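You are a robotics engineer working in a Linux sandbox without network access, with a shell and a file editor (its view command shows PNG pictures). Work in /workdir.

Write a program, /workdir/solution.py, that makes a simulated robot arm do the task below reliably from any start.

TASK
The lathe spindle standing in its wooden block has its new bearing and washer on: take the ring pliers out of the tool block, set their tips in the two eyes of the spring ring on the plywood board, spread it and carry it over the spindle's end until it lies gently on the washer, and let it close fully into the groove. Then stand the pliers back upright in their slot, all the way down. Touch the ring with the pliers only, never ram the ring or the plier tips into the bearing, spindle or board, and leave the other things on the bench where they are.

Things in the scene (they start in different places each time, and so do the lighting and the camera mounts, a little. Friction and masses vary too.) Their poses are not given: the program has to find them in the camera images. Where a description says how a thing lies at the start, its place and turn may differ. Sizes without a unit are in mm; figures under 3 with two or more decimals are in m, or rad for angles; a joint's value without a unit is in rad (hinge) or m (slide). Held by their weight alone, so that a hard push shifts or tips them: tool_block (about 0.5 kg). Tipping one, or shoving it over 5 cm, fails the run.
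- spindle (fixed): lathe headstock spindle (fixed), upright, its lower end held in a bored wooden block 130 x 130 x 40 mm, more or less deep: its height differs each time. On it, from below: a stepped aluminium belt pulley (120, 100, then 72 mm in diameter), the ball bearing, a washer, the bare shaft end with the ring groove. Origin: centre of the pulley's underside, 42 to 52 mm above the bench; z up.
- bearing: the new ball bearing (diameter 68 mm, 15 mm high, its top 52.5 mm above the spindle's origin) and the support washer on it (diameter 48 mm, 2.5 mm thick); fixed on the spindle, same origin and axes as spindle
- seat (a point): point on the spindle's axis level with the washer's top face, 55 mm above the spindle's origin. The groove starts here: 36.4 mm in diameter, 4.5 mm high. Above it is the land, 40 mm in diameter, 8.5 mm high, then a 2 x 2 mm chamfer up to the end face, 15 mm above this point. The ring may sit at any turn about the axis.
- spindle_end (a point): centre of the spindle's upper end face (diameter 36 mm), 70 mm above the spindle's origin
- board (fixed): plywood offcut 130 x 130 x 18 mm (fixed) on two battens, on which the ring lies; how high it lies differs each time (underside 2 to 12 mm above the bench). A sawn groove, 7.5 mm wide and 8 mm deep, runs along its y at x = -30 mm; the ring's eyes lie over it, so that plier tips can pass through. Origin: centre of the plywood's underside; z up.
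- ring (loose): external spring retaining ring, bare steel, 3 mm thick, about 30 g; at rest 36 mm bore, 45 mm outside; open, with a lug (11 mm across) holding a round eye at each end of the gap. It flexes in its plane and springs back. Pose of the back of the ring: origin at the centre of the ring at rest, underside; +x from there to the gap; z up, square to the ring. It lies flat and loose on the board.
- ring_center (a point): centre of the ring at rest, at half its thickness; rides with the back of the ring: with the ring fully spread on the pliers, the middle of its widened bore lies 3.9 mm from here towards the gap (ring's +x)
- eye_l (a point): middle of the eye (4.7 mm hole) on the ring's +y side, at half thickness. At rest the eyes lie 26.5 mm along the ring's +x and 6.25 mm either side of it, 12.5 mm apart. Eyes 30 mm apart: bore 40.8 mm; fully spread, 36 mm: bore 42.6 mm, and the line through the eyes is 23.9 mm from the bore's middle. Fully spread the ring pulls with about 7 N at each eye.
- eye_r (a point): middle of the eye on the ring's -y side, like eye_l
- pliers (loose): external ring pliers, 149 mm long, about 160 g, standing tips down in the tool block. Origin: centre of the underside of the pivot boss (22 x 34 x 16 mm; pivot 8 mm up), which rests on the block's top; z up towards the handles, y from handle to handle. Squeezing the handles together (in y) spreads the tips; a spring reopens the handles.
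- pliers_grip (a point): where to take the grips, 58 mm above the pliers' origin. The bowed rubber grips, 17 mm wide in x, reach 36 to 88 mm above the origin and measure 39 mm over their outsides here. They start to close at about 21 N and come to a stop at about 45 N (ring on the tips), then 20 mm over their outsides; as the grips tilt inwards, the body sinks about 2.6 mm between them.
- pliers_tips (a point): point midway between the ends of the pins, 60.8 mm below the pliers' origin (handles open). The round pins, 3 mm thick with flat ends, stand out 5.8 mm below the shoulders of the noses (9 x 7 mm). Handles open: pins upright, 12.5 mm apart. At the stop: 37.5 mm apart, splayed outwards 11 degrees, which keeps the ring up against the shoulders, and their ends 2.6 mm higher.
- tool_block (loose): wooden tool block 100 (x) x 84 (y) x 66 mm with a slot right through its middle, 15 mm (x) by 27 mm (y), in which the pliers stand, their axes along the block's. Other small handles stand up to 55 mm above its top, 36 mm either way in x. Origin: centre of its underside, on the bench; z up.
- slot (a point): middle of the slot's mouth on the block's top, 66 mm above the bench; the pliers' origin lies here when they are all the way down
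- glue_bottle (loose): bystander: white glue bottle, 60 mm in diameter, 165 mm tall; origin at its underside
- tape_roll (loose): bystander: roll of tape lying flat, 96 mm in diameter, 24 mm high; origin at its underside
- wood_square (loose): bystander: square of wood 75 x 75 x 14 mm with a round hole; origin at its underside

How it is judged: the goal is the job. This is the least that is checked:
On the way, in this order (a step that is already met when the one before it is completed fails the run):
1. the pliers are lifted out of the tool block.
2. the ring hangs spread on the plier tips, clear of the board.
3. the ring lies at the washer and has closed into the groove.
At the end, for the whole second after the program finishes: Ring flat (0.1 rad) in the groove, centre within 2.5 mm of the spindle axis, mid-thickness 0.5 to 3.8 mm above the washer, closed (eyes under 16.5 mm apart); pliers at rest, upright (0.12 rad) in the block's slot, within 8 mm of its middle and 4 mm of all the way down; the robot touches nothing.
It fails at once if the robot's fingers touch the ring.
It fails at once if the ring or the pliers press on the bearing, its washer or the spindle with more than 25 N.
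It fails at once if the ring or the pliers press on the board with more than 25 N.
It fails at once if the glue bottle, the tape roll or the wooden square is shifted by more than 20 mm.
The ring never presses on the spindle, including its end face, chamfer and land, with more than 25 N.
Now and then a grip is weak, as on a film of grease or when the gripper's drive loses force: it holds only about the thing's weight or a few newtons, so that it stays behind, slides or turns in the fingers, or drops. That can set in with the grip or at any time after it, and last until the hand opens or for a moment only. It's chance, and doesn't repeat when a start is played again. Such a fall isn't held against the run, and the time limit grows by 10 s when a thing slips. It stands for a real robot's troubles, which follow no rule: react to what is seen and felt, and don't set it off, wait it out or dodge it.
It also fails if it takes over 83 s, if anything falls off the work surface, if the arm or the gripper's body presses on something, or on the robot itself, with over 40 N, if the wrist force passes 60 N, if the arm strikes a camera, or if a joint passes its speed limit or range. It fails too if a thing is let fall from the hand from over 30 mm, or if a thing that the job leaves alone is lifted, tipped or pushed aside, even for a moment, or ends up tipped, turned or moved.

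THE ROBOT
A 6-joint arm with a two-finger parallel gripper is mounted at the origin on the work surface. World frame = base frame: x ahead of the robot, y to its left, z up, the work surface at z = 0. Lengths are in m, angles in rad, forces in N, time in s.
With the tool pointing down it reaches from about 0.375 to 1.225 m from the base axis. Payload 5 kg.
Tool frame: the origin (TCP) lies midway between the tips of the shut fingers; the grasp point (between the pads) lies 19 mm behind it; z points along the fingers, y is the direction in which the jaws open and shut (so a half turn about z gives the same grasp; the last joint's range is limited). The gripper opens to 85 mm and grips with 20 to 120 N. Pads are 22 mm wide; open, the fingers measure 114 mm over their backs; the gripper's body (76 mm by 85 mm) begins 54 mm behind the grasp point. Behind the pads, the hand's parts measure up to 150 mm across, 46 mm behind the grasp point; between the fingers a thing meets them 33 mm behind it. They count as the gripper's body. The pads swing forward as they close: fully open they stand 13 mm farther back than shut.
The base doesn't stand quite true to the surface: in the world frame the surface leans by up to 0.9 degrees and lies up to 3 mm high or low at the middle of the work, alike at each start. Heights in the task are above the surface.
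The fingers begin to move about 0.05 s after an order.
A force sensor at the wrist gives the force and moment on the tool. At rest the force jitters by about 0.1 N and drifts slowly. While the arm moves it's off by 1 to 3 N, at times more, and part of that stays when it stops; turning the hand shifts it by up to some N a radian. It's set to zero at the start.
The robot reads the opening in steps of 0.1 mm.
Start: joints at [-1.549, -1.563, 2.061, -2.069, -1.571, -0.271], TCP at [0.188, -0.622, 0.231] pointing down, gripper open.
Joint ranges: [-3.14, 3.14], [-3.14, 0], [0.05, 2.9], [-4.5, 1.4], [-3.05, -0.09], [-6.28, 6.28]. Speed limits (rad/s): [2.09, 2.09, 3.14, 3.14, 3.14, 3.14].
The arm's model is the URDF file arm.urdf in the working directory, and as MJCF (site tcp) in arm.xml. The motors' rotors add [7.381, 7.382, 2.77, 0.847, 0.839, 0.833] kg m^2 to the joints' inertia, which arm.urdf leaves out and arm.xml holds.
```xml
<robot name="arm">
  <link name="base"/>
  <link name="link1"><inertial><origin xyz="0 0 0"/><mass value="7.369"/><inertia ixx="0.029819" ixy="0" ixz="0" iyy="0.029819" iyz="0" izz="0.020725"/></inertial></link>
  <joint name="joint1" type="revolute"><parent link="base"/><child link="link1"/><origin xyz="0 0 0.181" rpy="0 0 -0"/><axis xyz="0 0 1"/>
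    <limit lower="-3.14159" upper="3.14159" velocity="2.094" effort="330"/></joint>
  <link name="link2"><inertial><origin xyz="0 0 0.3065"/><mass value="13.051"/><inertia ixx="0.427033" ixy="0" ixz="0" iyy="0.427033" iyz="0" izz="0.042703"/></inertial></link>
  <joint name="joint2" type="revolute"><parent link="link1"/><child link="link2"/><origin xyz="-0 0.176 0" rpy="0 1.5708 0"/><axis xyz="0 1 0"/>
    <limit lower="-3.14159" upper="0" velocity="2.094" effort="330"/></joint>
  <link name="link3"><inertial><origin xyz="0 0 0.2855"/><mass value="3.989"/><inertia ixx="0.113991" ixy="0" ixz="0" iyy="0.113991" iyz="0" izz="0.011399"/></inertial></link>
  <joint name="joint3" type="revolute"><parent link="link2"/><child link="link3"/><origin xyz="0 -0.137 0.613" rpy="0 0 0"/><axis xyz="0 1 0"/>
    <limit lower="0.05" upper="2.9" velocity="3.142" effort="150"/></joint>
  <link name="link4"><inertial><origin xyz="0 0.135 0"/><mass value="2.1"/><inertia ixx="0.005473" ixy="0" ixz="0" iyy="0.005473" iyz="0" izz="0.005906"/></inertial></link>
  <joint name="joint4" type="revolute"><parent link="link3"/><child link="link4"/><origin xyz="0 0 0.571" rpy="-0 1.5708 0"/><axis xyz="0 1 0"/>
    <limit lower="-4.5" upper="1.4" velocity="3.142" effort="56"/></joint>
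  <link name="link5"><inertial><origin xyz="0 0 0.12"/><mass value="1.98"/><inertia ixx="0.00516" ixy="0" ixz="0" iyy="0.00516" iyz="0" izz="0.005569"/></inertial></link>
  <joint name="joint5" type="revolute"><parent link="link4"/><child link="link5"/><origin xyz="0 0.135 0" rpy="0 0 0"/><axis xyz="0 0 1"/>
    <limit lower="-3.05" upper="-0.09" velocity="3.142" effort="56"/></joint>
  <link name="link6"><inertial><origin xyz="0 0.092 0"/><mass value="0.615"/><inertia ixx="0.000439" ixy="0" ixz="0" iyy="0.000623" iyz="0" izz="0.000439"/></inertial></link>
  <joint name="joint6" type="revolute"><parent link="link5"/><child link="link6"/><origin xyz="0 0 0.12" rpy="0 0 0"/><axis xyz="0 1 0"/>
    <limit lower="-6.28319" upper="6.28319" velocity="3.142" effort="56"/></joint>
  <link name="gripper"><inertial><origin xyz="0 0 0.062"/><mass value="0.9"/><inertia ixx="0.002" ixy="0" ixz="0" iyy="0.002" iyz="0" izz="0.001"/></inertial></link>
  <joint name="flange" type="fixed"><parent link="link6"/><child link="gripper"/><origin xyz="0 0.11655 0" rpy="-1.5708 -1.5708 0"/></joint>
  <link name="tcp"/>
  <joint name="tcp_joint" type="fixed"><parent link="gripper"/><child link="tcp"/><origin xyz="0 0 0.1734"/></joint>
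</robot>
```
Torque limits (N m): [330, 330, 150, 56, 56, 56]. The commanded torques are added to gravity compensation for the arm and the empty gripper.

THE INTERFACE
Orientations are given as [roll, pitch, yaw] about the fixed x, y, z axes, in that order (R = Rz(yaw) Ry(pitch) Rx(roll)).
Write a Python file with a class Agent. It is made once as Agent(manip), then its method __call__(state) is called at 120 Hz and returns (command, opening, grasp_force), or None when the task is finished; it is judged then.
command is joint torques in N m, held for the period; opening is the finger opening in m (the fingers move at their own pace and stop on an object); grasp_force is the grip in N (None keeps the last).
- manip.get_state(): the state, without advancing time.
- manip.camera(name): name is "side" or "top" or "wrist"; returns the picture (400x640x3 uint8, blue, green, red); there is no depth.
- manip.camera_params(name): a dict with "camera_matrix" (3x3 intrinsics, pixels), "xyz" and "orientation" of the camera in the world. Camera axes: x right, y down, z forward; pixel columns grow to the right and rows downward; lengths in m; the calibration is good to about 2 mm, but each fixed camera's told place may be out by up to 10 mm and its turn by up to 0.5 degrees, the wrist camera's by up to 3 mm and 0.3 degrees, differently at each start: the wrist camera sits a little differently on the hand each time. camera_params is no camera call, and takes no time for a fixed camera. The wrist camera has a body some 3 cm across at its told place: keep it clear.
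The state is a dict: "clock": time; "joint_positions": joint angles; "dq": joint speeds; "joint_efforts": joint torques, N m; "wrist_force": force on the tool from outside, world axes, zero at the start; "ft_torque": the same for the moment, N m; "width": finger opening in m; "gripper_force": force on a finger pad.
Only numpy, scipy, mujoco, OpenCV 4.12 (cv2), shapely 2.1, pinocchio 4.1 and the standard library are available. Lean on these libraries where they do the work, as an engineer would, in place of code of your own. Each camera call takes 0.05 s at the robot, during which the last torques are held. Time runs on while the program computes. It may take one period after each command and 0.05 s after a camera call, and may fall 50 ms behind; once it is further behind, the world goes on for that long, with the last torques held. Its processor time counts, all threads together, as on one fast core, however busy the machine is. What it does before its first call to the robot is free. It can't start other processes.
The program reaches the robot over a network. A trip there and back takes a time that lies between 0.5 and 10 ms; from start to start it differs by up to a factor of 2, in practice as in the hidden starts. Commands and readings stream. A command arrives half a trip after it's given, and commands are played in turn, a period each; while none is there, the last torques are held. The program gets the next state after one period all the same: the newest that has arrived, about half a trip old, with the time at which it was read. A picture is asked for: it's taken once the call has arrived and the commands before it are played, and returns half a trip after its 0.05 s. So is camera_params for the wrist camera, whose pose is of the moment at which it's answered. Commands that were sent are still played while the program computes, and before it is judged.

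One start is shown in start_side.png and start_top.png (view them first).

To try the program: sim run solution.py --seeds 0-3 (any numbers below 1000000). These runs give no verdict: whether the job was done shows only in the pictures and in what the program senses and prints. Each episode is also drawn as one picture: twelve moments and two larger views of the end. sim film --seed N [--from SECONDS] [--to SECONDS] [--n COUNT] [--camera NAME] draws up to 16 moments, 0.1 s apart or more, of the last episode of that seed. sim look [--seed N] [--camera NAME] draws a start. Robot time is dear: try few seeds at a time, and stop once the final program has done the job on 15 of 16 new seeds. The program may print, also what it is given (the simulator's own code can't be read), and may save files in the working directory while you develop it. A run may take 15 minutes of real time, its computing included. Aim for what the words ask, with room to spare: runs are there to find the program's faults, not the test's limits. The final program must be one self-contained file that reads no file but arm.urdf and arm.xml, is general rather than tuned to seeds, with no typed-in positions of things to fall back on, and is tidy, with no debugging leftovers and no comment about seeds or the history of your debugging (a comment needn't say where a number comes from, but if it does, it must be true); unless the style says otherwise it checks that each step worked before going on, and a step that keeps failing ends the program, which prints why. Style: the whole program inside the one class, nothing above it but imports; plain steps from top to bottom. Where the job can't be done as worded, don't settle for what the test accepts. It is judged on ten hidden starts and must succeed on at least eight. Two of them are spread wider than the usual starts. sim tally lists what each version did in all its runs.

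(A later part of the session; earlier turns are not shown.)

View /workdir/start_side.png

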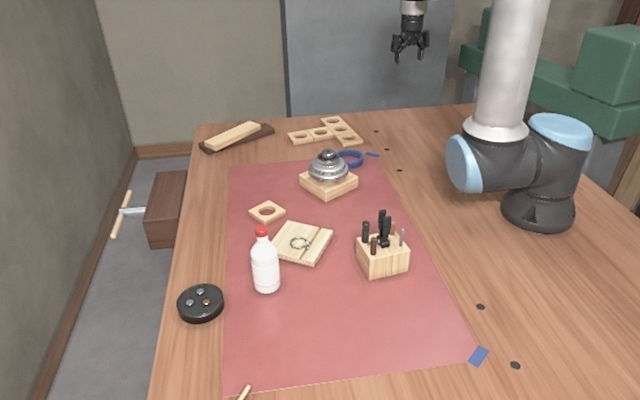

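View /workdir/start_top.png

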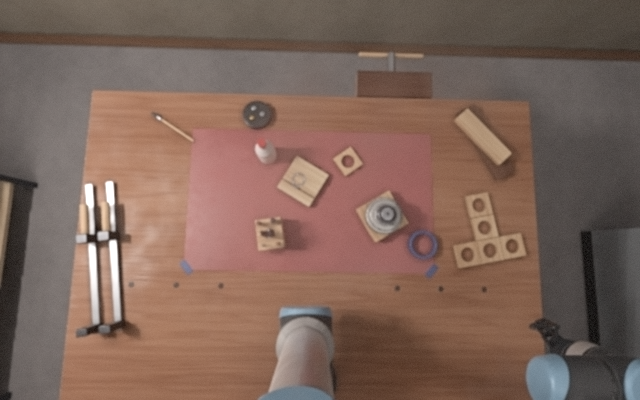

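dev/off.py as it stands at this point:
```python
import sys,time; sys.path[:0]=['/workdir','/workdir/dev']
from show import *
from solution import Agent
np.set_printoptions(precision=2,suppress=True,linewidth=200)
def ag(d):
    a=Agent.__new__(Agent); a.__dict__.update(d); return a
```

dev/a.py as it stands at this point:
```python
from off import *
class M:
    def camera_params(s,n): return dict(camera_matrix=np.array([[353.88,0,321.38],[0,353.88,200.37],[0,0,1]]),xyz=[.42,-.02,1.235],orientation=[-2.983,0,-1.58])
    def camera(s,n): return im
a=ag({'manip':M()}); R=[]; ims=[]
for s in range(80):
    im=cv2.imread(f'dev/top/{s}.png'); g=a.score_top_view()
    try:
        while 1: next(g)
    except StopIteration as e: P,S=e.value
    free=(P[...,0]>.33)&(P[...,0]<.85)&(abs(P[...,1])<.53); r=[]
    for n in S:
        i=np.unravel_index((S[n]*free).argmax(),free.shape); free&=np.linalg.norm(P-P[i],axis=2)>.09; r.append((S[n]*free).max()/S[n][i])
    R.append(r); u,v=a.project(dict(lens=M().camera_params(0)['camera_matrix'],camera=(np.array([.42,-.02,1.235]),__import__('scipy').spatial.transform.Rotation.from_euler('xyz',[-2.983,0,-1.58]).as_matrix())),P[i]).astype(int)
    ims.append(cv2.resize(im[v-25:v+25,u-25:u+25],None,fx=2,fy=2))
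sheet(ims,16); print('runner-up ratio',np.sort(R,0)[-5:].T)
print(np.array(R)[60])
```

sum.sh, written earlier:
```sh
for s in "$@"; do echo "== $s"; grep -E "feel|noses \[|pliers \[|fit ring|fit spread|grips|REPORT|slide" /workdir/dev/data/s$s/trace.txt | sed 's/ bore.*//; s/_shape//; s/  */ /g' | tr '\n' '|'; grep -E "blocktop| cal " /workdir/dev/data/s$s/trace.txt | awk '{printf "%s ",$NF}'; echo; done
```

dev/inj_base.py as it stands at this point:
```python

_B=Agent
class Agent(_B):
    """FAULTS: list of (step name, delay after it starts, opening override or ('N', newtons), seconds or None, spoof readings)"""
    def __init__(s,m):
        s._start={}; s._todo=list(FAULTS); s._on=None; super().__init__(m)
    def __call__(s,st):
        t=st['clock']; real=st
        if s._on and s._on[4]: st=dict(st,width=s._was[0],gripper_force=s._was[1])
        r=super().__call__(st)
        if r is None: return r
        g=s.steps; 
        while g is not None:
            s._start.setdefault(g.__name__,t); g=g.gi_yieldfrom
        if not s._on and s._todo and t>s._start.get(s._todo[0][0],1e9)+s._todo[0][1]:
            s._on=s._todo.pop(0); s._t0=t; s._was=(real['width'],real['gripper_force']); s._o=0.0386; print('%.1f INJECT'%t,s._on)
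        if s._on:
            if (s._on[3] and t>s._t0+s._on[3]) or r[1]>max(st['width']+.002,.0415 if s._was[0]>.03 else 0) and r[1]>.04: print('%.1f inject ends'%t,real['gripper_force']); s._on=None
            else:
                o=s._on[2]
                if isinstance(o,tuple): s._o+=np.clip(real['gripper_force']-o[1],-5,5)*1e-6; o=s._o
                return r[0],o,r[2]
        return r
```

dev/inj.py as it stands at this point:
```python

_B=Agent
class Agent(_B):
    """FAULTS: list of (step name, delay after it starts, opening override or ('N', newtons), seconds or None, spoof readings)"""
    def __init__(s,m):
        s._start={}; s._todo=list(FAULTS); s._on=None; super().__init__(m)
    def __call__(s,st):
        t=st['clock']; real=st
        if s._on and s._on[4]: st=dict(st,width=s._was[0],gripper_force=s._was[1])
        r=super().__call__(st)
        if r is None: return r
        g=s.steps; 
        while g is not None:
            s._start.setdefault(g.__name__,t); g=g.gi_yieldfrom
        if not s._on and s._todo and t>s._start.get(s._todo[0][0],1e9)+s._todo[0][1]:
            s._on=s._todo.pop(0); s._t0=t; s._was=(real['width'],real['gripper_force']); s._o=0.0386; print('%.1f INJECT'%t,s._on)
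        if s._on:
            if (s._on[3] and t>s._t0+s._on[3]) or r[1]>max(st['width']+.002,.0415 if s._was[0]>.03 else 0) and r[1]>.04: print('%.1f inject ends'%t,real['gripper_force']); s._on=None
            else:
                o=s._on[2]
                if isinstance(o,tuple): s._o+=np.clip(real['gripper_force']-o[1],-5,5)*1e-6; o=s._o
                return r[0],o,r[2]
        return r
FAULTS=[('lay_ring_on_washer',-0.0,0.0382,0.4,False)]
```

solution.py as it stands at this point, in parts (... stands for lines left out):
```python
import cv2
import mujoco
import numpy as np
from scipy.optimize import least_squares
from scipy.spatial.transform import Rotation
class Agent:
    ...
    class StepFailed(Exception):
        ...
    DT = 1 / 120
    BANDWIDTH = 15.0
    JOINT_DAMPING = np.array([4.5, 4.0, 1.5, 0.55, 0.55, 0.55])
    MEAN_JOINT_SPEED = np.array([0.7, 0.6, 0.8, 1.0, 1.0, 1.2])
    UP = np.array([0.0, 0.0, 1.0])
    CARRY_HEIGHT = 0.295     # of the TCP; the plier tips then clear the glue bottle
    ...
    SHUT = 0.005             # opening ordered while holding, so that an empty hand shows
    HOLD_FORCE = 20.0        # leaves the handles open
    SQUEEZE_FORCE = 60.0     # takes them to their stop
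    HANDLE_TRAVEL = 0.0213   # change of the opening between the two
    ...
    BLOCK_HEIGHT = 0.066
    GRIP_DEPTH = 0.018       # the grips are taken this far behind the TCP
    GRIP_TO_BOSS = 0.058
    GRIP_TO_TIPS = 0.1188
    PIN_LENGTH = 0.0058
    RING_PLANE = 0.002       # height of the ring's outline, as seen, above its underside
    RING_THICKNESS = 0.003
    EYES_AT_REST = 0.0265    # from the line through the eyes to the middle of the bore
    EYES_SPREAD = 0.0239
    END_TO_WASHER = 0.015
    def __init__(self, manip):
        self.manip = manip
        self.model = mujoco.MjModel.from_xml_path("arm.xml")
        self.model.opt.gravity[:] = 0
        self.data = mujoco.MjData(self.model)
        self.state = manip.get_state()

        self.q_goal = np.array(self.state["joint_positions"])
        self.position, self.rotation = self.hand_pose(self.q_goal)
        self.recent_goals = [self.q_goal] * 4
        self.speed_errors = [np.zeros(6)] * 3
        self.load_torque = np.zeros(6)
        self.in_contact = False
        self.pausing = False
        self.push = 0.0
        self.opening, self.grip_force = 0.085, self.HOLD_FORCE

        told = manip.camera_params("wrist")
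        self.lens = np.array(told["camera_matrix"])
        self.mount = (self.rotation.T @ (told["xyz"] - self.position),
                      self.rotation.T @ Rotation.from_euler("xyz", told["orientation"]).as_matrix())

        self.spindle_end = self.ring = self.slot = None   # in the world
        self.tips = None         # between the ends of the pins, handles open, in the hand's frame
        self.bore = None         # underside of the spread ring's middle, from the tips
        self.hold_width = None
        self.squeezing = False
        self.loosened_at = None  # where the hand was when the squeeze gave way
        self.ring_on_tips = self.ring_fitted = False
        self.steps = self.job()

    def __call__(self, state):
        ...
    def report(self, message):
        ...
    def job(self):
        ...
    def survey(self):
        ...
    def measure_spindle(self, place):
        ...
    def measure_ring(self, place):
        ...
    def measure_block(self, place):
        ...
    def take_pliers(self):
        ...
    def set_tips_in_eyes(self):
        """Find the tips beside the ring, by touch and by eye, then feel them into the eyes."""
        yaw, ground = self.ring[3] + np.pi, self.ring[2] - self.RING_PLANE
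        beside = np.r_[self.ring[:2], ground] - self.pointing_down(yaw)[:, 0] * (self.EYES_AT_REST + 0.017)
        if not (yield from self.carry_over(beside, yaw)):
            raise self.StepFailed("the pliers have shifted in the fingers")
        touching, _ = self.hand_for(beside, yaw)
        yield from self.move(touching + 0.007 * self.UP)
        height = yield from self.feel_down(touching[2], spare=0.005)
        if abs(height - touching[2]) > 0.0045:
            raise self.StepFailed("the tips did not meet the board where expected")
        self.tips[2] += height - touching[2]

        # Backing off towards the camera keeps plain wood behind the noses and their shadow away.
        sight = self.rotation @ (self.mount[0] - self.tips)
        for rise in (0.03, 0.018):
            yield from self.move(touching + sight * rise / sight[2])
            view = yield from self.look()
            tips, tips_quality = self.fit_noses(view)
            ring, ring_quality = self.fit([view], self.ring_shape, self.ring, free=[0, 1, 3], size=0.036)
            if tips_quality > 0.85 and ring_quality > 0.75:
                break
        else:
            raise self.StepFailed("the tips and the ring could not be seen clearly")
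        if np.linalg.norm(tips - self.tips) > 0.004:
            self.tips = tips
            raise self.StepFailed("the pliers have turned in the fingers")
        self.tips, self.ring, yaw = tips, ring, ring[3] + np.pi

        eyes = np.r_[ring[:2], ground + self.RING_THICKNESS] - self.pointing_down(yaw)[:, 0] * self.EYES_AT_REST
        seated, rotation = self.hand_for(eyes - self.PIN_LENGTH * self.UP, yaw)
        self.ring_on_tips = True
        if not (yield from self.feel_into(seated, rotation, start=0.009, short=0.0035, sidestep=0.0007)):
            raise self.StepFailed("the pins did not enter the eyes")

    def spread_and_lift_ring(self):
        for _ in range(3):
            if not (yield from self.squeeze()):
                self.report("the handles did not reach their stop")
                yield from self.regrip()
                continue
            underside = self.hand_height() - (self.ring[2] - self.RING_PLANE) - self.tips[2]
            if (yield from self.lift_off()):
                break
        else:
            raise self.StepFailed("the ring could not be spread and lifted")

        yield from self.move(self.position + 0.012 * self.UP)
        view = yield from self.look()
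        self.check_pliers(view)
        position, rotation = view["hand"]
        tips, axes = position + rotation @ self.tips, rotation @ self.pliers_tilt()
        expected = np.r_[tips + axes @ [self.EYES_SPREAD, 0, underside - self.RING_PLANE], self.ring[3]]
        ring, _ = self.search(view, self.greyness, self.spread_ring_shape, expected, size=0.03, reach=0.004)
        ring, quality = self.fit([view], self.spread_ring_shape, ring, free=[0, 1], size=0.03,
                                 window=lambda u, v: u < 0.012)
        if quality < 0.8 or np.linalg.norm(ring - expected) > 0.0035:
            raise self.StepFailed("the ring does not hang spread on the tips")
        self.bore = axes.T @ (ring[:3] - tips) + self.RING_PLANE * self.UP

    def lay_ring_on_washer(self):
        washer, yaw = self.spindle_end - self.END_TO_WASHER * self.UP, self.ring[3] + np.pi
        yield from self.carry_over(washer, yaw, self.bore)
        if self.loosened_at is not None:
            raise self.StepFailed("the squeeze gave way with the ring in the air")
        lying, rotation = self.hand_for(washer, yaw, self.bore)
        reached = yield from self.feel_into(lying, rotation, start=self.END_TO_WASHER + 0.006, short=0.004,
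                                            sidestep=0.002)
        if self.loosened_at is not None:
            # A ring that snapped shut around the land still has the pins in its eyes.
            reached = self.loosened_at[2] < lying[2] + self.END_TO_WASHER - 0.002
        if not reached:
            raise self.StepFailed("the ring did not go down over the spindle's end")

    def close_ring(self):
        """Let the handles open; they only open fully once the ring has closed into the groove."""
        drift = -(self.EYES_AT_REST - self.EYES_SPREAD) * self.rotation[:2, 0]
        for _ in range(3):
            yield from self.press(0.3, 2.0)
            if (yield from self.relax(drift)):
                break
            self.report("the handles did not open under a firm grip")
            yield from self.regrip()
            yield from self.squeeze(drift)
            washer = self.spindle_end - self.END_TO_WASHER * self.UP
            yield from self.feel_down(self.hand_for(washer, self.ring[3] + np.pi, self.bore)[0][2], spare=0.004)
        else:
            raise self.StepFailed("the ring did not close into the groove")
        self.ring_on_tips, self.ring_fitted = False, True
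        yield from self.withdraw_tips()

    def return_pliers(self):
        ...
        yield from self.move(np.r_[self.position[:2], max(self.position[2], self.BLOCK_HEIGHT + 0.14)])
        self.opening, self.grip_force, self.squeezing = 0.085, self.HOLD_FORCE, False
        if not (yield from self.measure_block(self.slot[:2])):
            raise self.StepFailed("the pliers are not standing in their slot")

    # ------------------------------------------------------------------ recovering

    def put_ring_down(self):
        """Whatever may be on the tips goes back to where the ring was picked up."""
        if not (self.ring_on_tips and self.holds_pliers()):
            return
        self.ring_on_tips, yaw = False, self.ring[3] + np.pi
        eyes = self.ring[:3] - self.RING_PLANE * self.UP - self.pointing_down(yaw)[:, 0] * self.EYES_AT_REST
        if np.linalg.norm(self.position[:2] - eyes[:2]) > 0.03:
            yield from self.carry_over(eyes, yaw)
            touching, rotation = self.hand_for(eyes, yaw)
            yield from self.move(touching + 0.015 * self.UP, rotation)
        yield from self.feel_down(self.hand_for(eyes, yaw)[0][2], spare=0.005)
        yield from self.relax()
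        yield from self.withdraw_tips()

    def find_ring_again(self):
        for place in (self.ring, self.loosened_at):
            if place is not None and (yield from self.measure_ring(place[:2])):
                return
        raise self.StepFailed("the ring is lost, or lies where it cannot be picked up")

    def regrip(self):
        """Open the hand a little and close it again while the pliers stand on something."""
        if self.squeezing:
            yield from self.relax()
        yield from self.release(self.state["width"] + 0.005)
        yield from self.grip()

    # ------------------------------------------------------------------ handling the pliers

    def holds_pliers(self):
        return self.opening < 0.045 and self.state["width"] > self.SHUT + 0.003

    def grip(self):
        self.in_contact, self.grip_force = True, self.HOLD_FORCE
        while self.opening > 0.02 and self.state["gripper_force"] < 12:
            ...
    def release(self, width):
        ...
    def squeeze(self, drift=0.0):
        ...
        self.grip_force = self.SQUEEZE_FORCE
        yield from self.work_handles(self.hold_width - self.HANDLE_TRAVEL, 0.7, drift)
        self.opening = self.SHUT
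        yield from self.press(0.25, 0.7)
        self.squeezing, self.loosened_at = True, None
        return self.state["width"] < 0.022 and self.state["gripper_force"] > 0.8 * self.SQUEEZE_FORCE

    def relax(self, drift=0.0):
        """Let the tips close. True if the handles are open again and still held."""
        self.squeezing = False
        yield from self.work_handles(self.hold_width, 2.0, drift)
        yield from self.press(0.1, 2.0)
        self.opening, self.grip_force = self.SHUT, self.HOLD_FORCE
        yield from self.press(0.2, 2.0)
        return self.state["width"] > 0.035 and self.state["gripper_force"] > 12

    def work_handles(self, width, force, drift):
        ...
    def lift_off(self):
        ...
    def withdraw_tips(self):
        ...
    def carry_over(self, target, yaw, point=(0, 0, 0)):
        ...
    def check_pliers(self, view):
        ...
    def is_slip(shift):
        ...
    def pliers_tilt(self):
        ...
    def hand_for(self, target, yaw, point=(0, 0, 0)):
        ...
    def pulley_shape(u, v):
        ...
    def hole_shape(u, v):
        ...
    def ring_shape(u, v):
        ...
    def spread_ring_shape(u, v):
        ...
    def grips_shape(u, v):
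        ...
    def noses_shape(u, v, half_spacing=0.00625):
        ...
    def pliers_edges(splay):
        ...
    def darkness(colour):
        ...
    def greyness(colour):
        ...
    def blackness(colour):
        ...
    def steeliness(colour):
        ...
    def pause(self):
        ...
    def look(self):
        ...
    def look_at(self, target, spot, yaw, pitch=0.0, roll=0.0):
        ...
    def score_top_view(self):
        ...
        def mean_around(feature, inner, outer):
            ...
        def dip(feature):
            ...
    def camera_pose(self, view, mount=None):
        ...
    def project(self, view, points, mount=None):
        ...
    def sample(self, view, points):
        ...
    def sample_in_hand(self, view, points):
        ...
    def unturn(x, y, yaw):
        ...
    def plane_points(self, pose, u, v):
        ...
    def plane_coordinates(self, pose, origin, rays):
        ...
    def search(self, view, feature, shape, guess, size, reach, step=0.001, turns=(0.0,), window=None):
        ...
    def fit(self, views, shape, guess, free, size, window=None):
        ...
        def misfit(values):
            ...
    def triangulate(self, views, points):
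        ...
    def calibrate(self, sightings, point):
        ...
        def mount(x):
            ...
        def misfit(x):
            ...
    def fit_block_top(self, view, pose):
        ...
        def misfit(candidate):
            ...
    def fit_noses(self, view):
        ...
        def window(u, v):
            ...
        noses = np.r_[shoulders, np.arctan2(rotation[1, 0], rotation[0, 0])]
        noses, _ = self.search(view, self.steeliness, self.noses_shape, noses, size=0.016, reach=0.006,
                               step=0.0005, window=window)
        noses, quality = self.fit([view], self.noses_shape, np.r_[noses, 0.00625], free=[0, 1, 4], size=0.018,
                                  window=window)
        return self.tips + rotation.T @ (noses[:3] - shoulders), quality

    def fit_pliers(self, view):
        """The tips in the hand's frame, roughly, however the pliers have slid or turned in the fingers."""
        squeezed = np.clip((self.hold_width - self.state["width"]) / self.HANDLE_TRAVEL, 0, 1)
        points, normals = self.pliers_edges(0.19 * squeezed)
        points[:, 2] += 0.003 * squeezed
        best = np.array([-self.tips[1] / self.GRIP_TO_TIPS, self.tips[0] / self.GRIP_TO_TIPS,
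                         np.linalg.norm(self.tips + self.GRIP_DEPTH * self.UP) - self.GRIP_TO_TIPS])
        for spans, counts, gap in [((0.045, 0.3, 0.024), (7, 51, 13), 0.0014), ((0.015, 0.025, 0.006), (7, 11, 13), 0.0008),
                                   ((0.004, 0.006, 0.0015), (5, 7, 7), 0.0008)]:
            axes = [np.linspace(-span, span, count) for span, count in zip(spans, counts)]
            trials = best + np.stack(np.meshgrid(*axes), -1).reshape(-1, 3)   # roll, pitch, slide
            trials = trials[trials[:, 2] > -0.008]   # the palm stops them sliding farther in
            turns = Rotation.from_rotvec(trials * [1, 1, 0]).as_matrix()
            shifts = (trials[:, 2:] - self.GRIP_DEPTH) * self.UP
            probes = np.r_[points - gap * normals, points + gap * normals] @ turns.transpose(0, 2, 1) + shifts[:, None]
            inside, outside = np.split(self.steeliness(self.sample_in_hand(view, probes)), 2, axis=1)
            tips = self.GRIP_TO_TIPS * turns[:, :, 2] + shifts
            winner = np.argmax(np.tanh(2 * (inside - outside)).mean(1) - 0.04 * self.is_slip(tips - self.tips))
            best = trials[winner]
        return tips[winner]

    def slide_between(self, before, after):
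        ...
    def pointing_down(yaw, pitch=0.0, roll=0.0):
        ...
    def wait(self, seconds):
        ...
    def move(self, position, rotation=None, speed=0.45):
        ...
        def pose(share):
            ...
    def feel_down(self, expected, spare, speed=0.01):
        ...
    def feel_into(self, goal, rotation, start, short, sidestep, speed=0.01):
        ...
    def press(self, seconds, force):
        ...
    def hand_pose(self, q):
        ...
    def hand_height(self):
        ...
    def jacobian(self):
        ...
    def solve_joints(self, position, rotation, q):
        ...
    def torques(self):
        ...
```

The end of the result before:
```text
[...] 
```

```bash
cd /workdir; cat > dev/a.py <<'E'
from off import *
sheet([crop(v,'11: %.1f'%t) for t,v,_ in views(11) if 36<t<41]+[crop(v,'12: %.1f'%t) for t,v,_ in views(12) if 25<t<49],4)
E
python3 dev/a.py
```

View /workdir/pics/m.png

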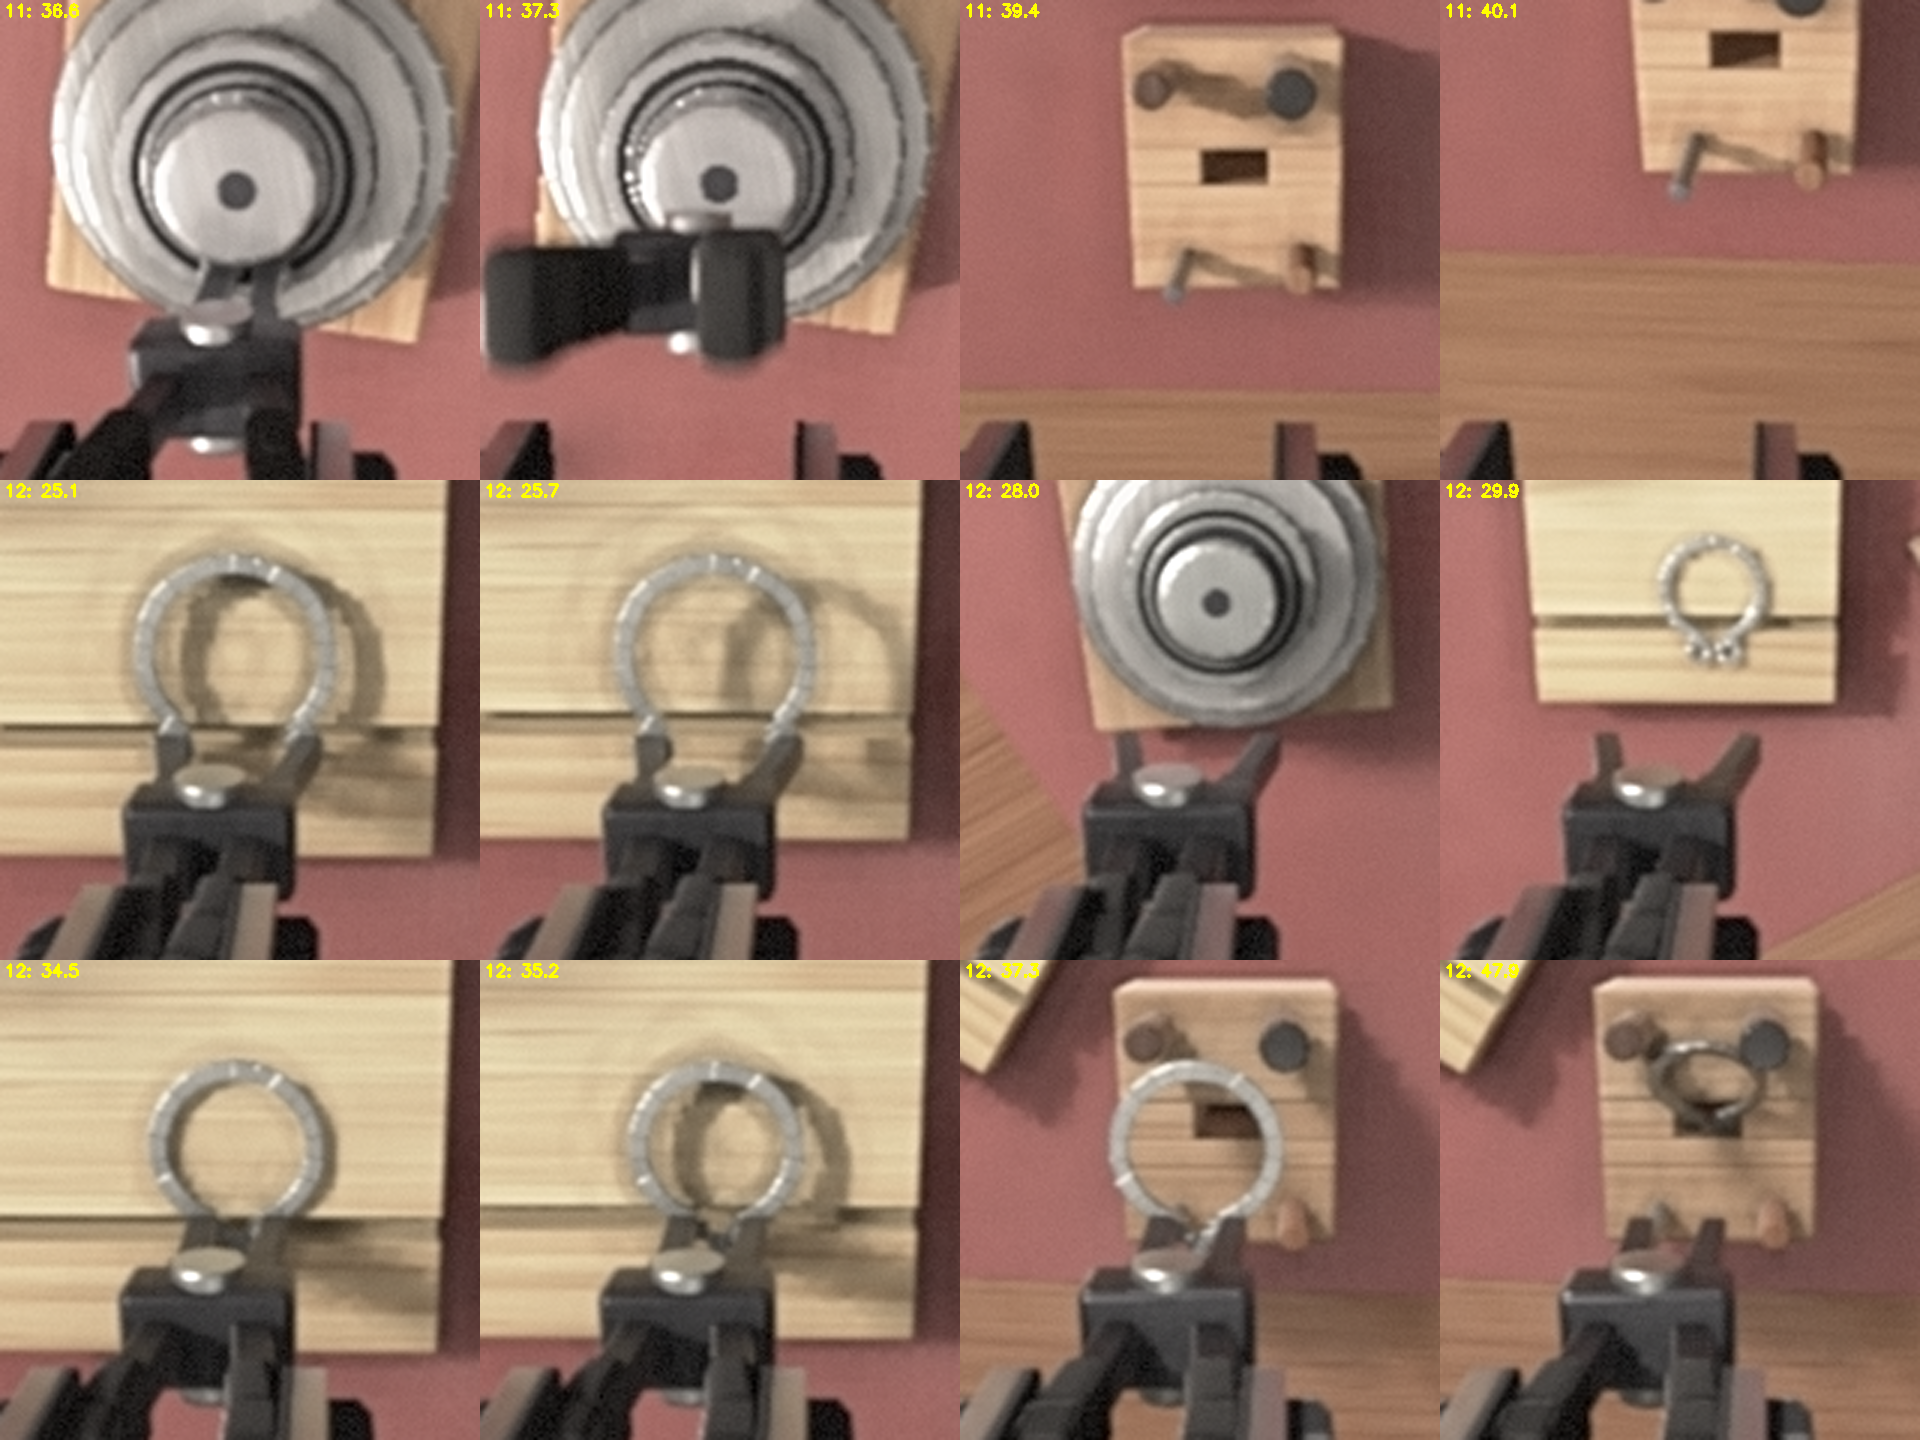

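```bash
cd /workdir; python3 - <<'E'
s=open('solution.py').read()
def rep(a,b):
    global s
    assert s.count(a)==1,a
    s=s.replace(a,b)
def between(a,b,new):
    global s
    i=s.index(a); j=s.index(b,i); s=s[:i]+new+s[j:]
rep("self.ring_on_tips = self.ring_fitted = False","self.ring_fitted = False")
rep("        self.ring_on_tips = True\n","")
rep("self.ring_on_tips, self.ring_fitted = False, True","self.ring_fitted = True")
between("        yield from self.move(self.position + 0.012 * self.UP)\n","    def lay_ring_on_washer",'''        yield from self.move(self.position + 0.012 * self.UP)
        view = yield from self.look()
        self.check_pliers(view)
        self.bore = self.fit_hanging_ring(view, np.array([self.EYES_SPREAD, 0, underside]))
        if self.bore is None:
            raise self.StepFailed("the ring does not hang spread on the tips")

''')
rep('''    def fit_pliers(self, view):''','''    def fit_hanging_ring(self, view, bore):
        """The spread ring's place from the tips, if it is seen near the expected one; else None."""
        position, rotation = view["hand"]
        tips, axes = position + rotation @ self.tips, rotation @ self.pliers_tilt()
        expected = np.r_[tips + axes @ (bore - self.RING_PLANE * self.UP), self.ring[3]]
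        ring, _ = self.search(view, self.greyness, self.spread_ring_shape, expected, size=0.03, reach=0.004)
        ring, quality = self.fit([view], self.spread_ring_shape, ring, free=[0, 1], size=0.03,
                                 window=lambda u, v: u < 0.012)
        if quality < 0.85 or np.linalg.norm(ring - expected) > 0.0035:
            return None
        return axes.T @ (ring[:3] - tips) + self.RING_PLANE * self.UP

    def fit_pliers(self, view):''')
between("    def put_ring_down(self):","    def find_ring_again",'''    def put_ring_down(self):
        """Let spread tips close again where the ring was picked up: on the board if it still hangs on them."""
        if not (self.squeezing and self.holds_pliers()):
            return
        yaw = self.ring[3] + np.pi
        eyes = self.ring[:3] - self.RING_PLANE * self.UP - self.pointing_down(yaw)[:, 0] * self.EYES_AT_REST
        if np.linalg.norm(self.position[:2] - eyes[:2]) > 0.03:
            yield from self.carry_over(eyes, yaw)
        touching, rotation = self.hand_for(eyes, yaw)
        yield from self.move(touching + 0.016 * self.UP, rotation)
        if self.bore is None or self.fit_hanging_ring((yield from self.look()), self.bore) is None:
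            yield from self.relax(force=0.0)
            return
        yield from self.feel_down(touching[2], spare=0.005)
        yield from self.relax()
        yield from self.withdraw_tips()

''')
between("    def regrip(self):","    # ------------------------------------------------------------------ handling",'''    def regrip(self):
        """Open the hand and close it again, too briefly for pliers standing on their pins to topple."""
        if self.squeezing:
            yield from self.relax()
        self.in_contact, self.push, self.opening = True, 0.0, self.state["width"] + 0.006
        yield from self.wait(0.07)
        self.opening = self.SHUT
        yield from self.wait(0.4)

''')
rep('''    def relax(self, drift=0.0):''','''    def relax(self, drift=0.0, force=2.0):''')
rep('''self.hold_width, 2.0, drift)
        yield from self.press(0.1, 2.0)''','''self.hold_width, force, drift)
        yield from self.press(0.1, force)''')
rep('''        yield from self.press(0.2, 2.0)
        return''','''        yield from self.press(0.2, force)
        return''')
open('solution.py','w').write(s)
s=open('dev/inj_base.py').read()
s=s.replace("r[1]>max(st['width']+.002,.0415 if s._was[0]>.03 else 0) and r[1]>.04","(not s._on[3] and r[1]>st['width']+.004)")
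open('dev/inj_base.py','w').write(s)
E
. dev/fn.sh
inj 11 "[('lift_off',0.1,0.040,None,True),('withdraw_tips',0.0,('N',0.5),None,True)]"; bash dev/sum.sh 11
inj 12 "[('lay_ring_on_washer',-0.0,0.0382,0.4,False)]"; bash dev/sum.sh 12
```

```text
seed 11: ran (48.88 s)
  peaks : {'wrist_N': 3.93, 'joint_speed': 0.58}
    14.9 INJECT ('lift_off', 0.1, 0.04, None, True)
    15.7 s: the pliers stayed behind or are held too weakly
    16.9 inject ends 0.0
    36.3 INJECT ('withdraw_tips', 0.0, ('N', 0.5), None, True)
    39.2 s: the tips have moved in the hand by [ 35.  -1. -14.] mm
    40.0 s: the tips have moved in the hand by [19.  0.  9.] mm
    40.7 s: the tips have moved in the hand by [22. -3. 16.] mm
    45.1 inject ends 0.15666406030504731
    47.5 s: done: the ring is in its groove and the pliers are in their slot
seed 11 drawn, picture: /workdir/pics/film_25_11.png
1 run
== 11
10.6 fit ring [ 518.3 384.8 21. 2647.5] 912.6|12.5 search grips [478. 26. 125. 29.2] 922.6|15.7 slide 9.0|15.7 REPORT the pliers stayed behind or are held too weakly|16.9 feel 0.0|18.3 slide 0.0|20.8 pliers [-0.5 0.4 -0.5]|22.6 feel 1.4|23.2 noses [ -0.4 0.1 102.2] 982.4|23.2 fit ring [ 518.3 384.5 21. 2643.4] 934.4|24.8 feel 0.1|27.6 slide 0.0|28.1 pliers [ 0.1 1.2 -0.5]|28.1 fit spread_ring [ 516.4 386.2 41. 2643.4] 961.0|31.0 pliers [ 0.8 1.4 -2. ]|34.1 feel 0.2|37.1 slide 0.0|39.2 pliers [ 34.6 -0.6 -14. ]|39.2 REPORT the tips have moved in the hand by [ 35. -1. -14.] mm|40.0 pliers [19.2 0. 8.7]|40.0 REPORT the tips have moved in the hand by [19. 0. 9.] mm|40.7 pliers [22.2 -2.6 16.1]|40.7 REPORT the tips have moved in the hand by [22. -3. 16.] mm|44.8 feel -4.9|47.5 search grips [478.1 26.1 125. -50.8] 948.2|47.5 REPORT done: the ring is in its groove and the pliers are in their slot|0.0 11.5 7.0 13.2 19.1 24.9 891.7 883.3 908.3 900.0 900.0 900.0 
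seed 12: ran (74.66 s)
  peaks : {'wrist_N': 3.84, 'joint_speed': 0.63}
    25.8 INJECT ('lay_ring_on_washer', -0.0, 0.0382, 0.4, False)
    26.2 inject ends 19.80269081541337
    28.0 s: backing out: the squeeze gave way with the ring in the air
    73.3 s: done: the ring is in its groove and the pliers are in their slot
seed 12 drawn, picture: /workdir/pics/film_26_12.png
1 run
== 12
11.4 fit ring [ 535.1 -16.2 27. 2604.6] 886.4|12.9 search grips [ 446. -138. 125. 29.2] 917.5|16.1 slide 0.0|18.3 pliers [-1.7 0.4 -0. ]|20.2 feel 0.6|20.7 noses [ -0.9 0.2 101.4] 974.1|20.7 fit ring [ 535. -16.2 27. 2604.8] 918.9|22.4 feel 0.0|25.1 slide 0.0|25.7 pliers [-0.2 1.2 -0.5]|25.7 fit spread_ring [ 533. -14.7 47. 2604.8] 964.1|28.0 pliers [-2.9 -0. 1.4]|28.0 REPORT backing out: the squeeze gave way with the ring in the air|29.9 pliers [-1.1 0.4 0.5]|30.9 fit spread_ring [ 530.6 -9.5 43.3 2604.8] 320.8|34.9 pliers [-0.1 0.2 -1. ]|38.5 feel -0.3|40.9 search grips [ 447.4 -136.6 125. 29.2] 919.7|43.4 fit ring [ 524.5 -10. 27. 2600.7] 899.4|47.0 slide 0.0|49.2 pliers [-1.7 -0.2 2.5]|51.1 feel 0.9|51.6 noses [ 0.1 -0. 101.7] 974.9|51.6 fit ring [ 524.4 -10. 27. 2604.1] 930.1|53.0 feel 2.7|55.7 slide 0.0|56.3 pliers [-0. 1.4 -0. ]|56.3 fit spread_ring [ 521.3 -8.9 47. 2604.1] 900.2|58.6 pliers [-0.4 0.6 -0. ]|61.8 feel -0.8|64.8 slide 0.0|67.2 pliers [-0.6 0. 0.5]|70.9 feel -0.6|73.3 search grips [ 447.4 -136.6 125. 29.2] 916.4|73.3 REPORT done: the ring is in its groove and the pliers are in their slot|0.0 0.3 4.6 19.6 24.4 28.5 825.0 800.0 825.0 816.7 841.7 841.7 850.0 850.0 858.3
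```

```bash
cd /workdir; cat > dev/a.py <<'E'
from off import *
sheet([crop(v,'11: %.1f'%t) for t,v,_ in views(11) if 37<t<41]+[crop(v,'12: %.1f'%t) for t,v,_ in views(12) if 50<t<68],4)
E
python3 dev/a.py; sim film --seed 12 --from 64 --to 67 --n 4 --camera wrist
```

View /workdir/pics/m.png

```text
picture: /workdir/pics/part_0_12.png
```

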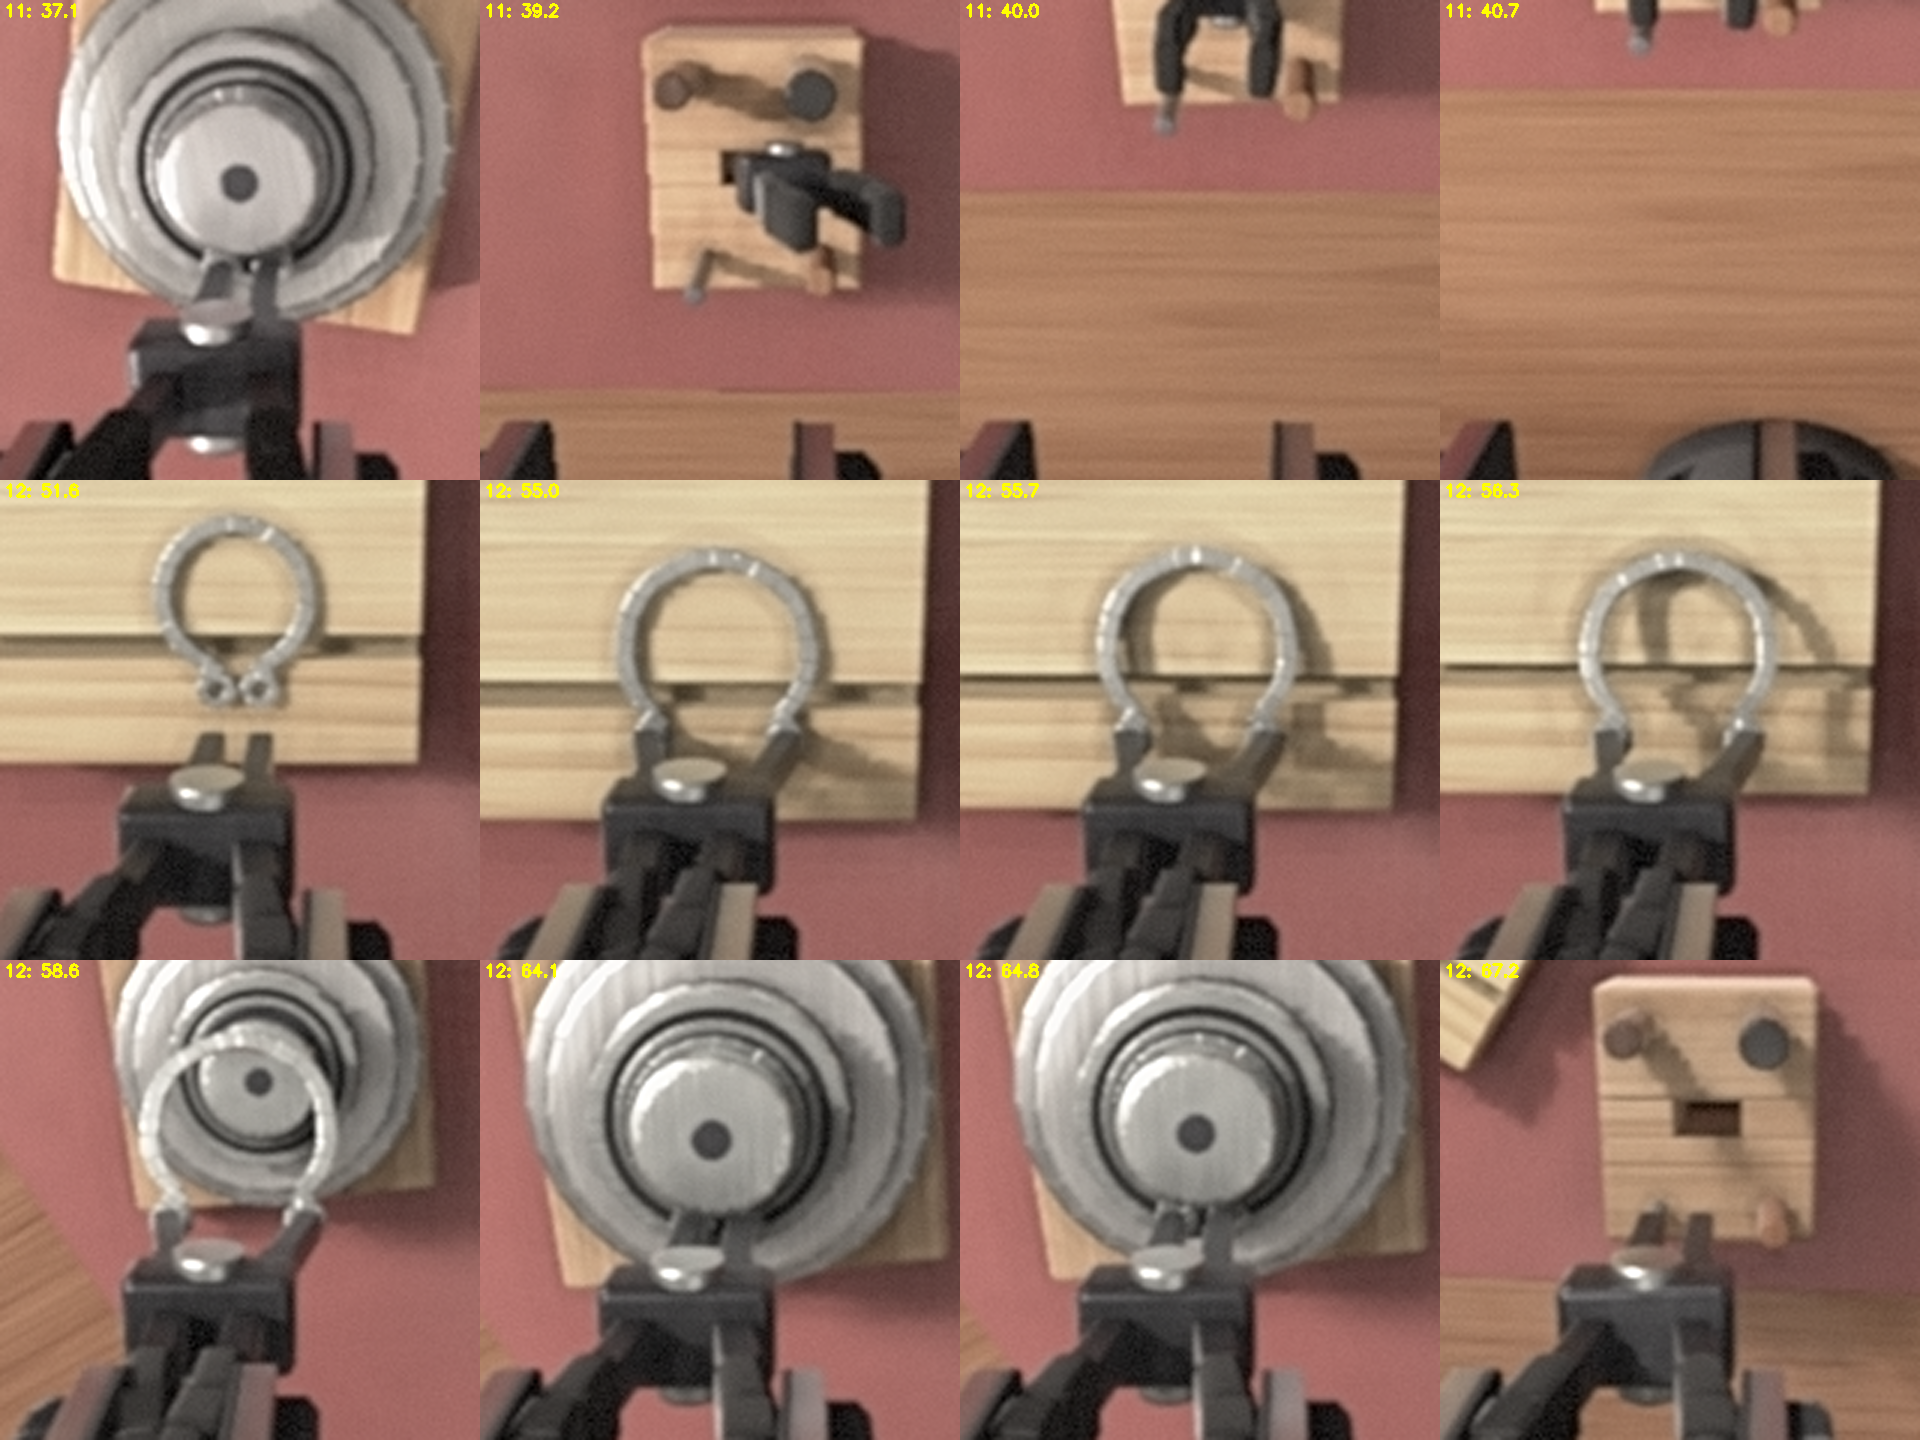

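```bash
cd /workdir; sed -i 's/-5,5)\*1e-6/-8,8)*2e-6/' dev/inj_base.py; . dev/fn.sh
inj 13 "[('set_tips_in_eyes',0.0,('N',3.0),None,True)]"; bash dev/sum.sh 13
inj 14 "[('lay_ring_on_washer',4.6,('N',3.0),None,False)]"; bash dev/sum.sh 14
inj 15 "[('return_pliers',0.7,0.0394,0.075,False)]"; bash dev/sum.sh 15
```

```text
seed 13: ran (46.39 s)
  peaks : {'wrist_N': 3.96, 'joint_speed': 0.71}
    16.0 INJECT ('set_tips_in_eyes', 0.0, ('N', 3.0), None, True)
    24.4 s: the handles did not reach their stop
    24.7 inject ends 3.0176204575400334
    45.0 s: done: the ring is in its groove and the pliers are in their slot
seed 13 drawn, picture: /workdir/pics/film_27_13.png
1 run
== 13
11.4 fit ring [ 573.7 62.5 26.2 2431.4] 926.5|12.8 search grips [ 577. -156. 125. 269.2] 925.0|15.9 slide 0.0|18.3 pliers [ 0.1 0.5 -3.5]|20.3 feel 0.4|20.8 noses [ -1. -0. 101.2] 982.5|20.8 fit ring [ 573.6 62.7 26.2 2423.3] 931.2|22.5 feel 0.1|24.4 REPORT the handles did not reach their stop|27.9 slide 0.0|28.5 pliers [ 0.6 1.4 -1.5]|28.5 fit spread_ring [ 571.3 64.6 46.2 2423.3] 961.7|30.6 pliers [ 0.2 2. -1. ]|33.7 feel 0.3|36.7 slide 0.0|39.2 pliers [-0.2 0.6 -2.5]|42.7 feel 0.5|45.0 search grips [ 576.5 -155.6 125. 269.2] 936.0|45.0 REPORT done: the ring is in its groove and the pliers are in their slot|0.0 6.2 13.0 15.1 35.7 37.3 950.0 950.0 950.0 925.0 925.0 916.7 
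seed 14: ran (47.0 s)
  peaks : {'wrist_N': 3.87, 'joint_speed': 0.63}
    30.6 INJECT ('lay_ring_on_washer', 4.6, ('N', 3.0), None, False)
    32.0 s: the handles did not open under a firm grip
    32.0 inject ends 3.0113068845821545
    45.6 s: done: the ring is in its groove and the pliers are in their slot
seed 14 drawn, picture: /workdir/pics/film_28_14.png
1 run
== 14
10.3 fit ring [ 586.5 182.9 27.6 3468.2] 916.1|12.5 search grips [ 507. -331. 125. -450.8] 933.7|15.7 slide 0.0|18.4 pliers [-1.2 0.6 -1. ]|20.4 feel 0.0|21.0 noses [ -0.6 0.4 100.8] 977.7|21.0 fit ring [ 586.5 182.9 27.6 3465.6] 937.4|22.6 feel 0.0|25.4 slide 0.0|25.9 pliers [-0.4 1.2 0.5]|25.9 fit spread_ring [ 584.4 181.9 47.5 3465.6] 964.9|28.0 pliers [ 0. 1. -0.5]|31.4 feel -2.4|32.0 REPORT the handles did not open under a firm grip|34.7 feel 0.8|37.7 slide 0.0|39.9 pliers [-2.9 -0. 0.5]|43.3 feel 1.2|45.6 search grips [ 507.7 -330.3 125. -450.8] 936.3|45.6 REPORT done: the ring is in its groove and the pliers are in their slot|0.0 4.9 7.1 5.4 33.2 43.7 883.3 875.0 883.3 900.0 900.0 900.0 
seed 15: ran (42.58 s)
  peaks : {'wrist_N': 3.86, 'joint_speed': 0.55}
    34.0 INJECT ('return_pliers', 0.7, 0.0394, 0.075, False)
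    34.1 inject ends 2.4211659710272215
    41.2 s: done: the ring is in its groove and the pliers are in their slot
seed 15 drawn, picture: /workdir/pics/film_29_15.png
1 run
== 15
10.5 fit ring [ 608.3 261.8 26.9 2910.9] 918.1|11.9 search grips [538. 67. 125. 349.2] 900.6|15.0 slide 0.0|17.2 pliers [-1.3 -0. -0. ]|19.0 feel 0.9|19.6 noses [ -0.6 -0.2 101.7] 976.5|19.6 fit ring [ 608.2 261.9 26.9 2914. ] 953.7|21.2 feel 0.1|24.0 slide 0.0|24.6 pliers [-0.4 0.8 -0. ]|24.6 fit spread_ring [ 606.1 262.6 46.8 2914. ] 973.0|27.2 pliers [-0.6 1. 0.5]|30.3 feel -0.0|33.3 slide 0.0|35.4 pliers [-0.4 1.8 0.5]|38.9 feel 0.7|41.2 search grips [538.5 66.5 125. 269.2] 897.7|41.2 REPORT done: the ring is in its groove and the pliers are in their slot|0.0 1.2 6.3 38.7 34.5 40.1 883.3 883.3 883.3 883.3 858.3 858.3
```

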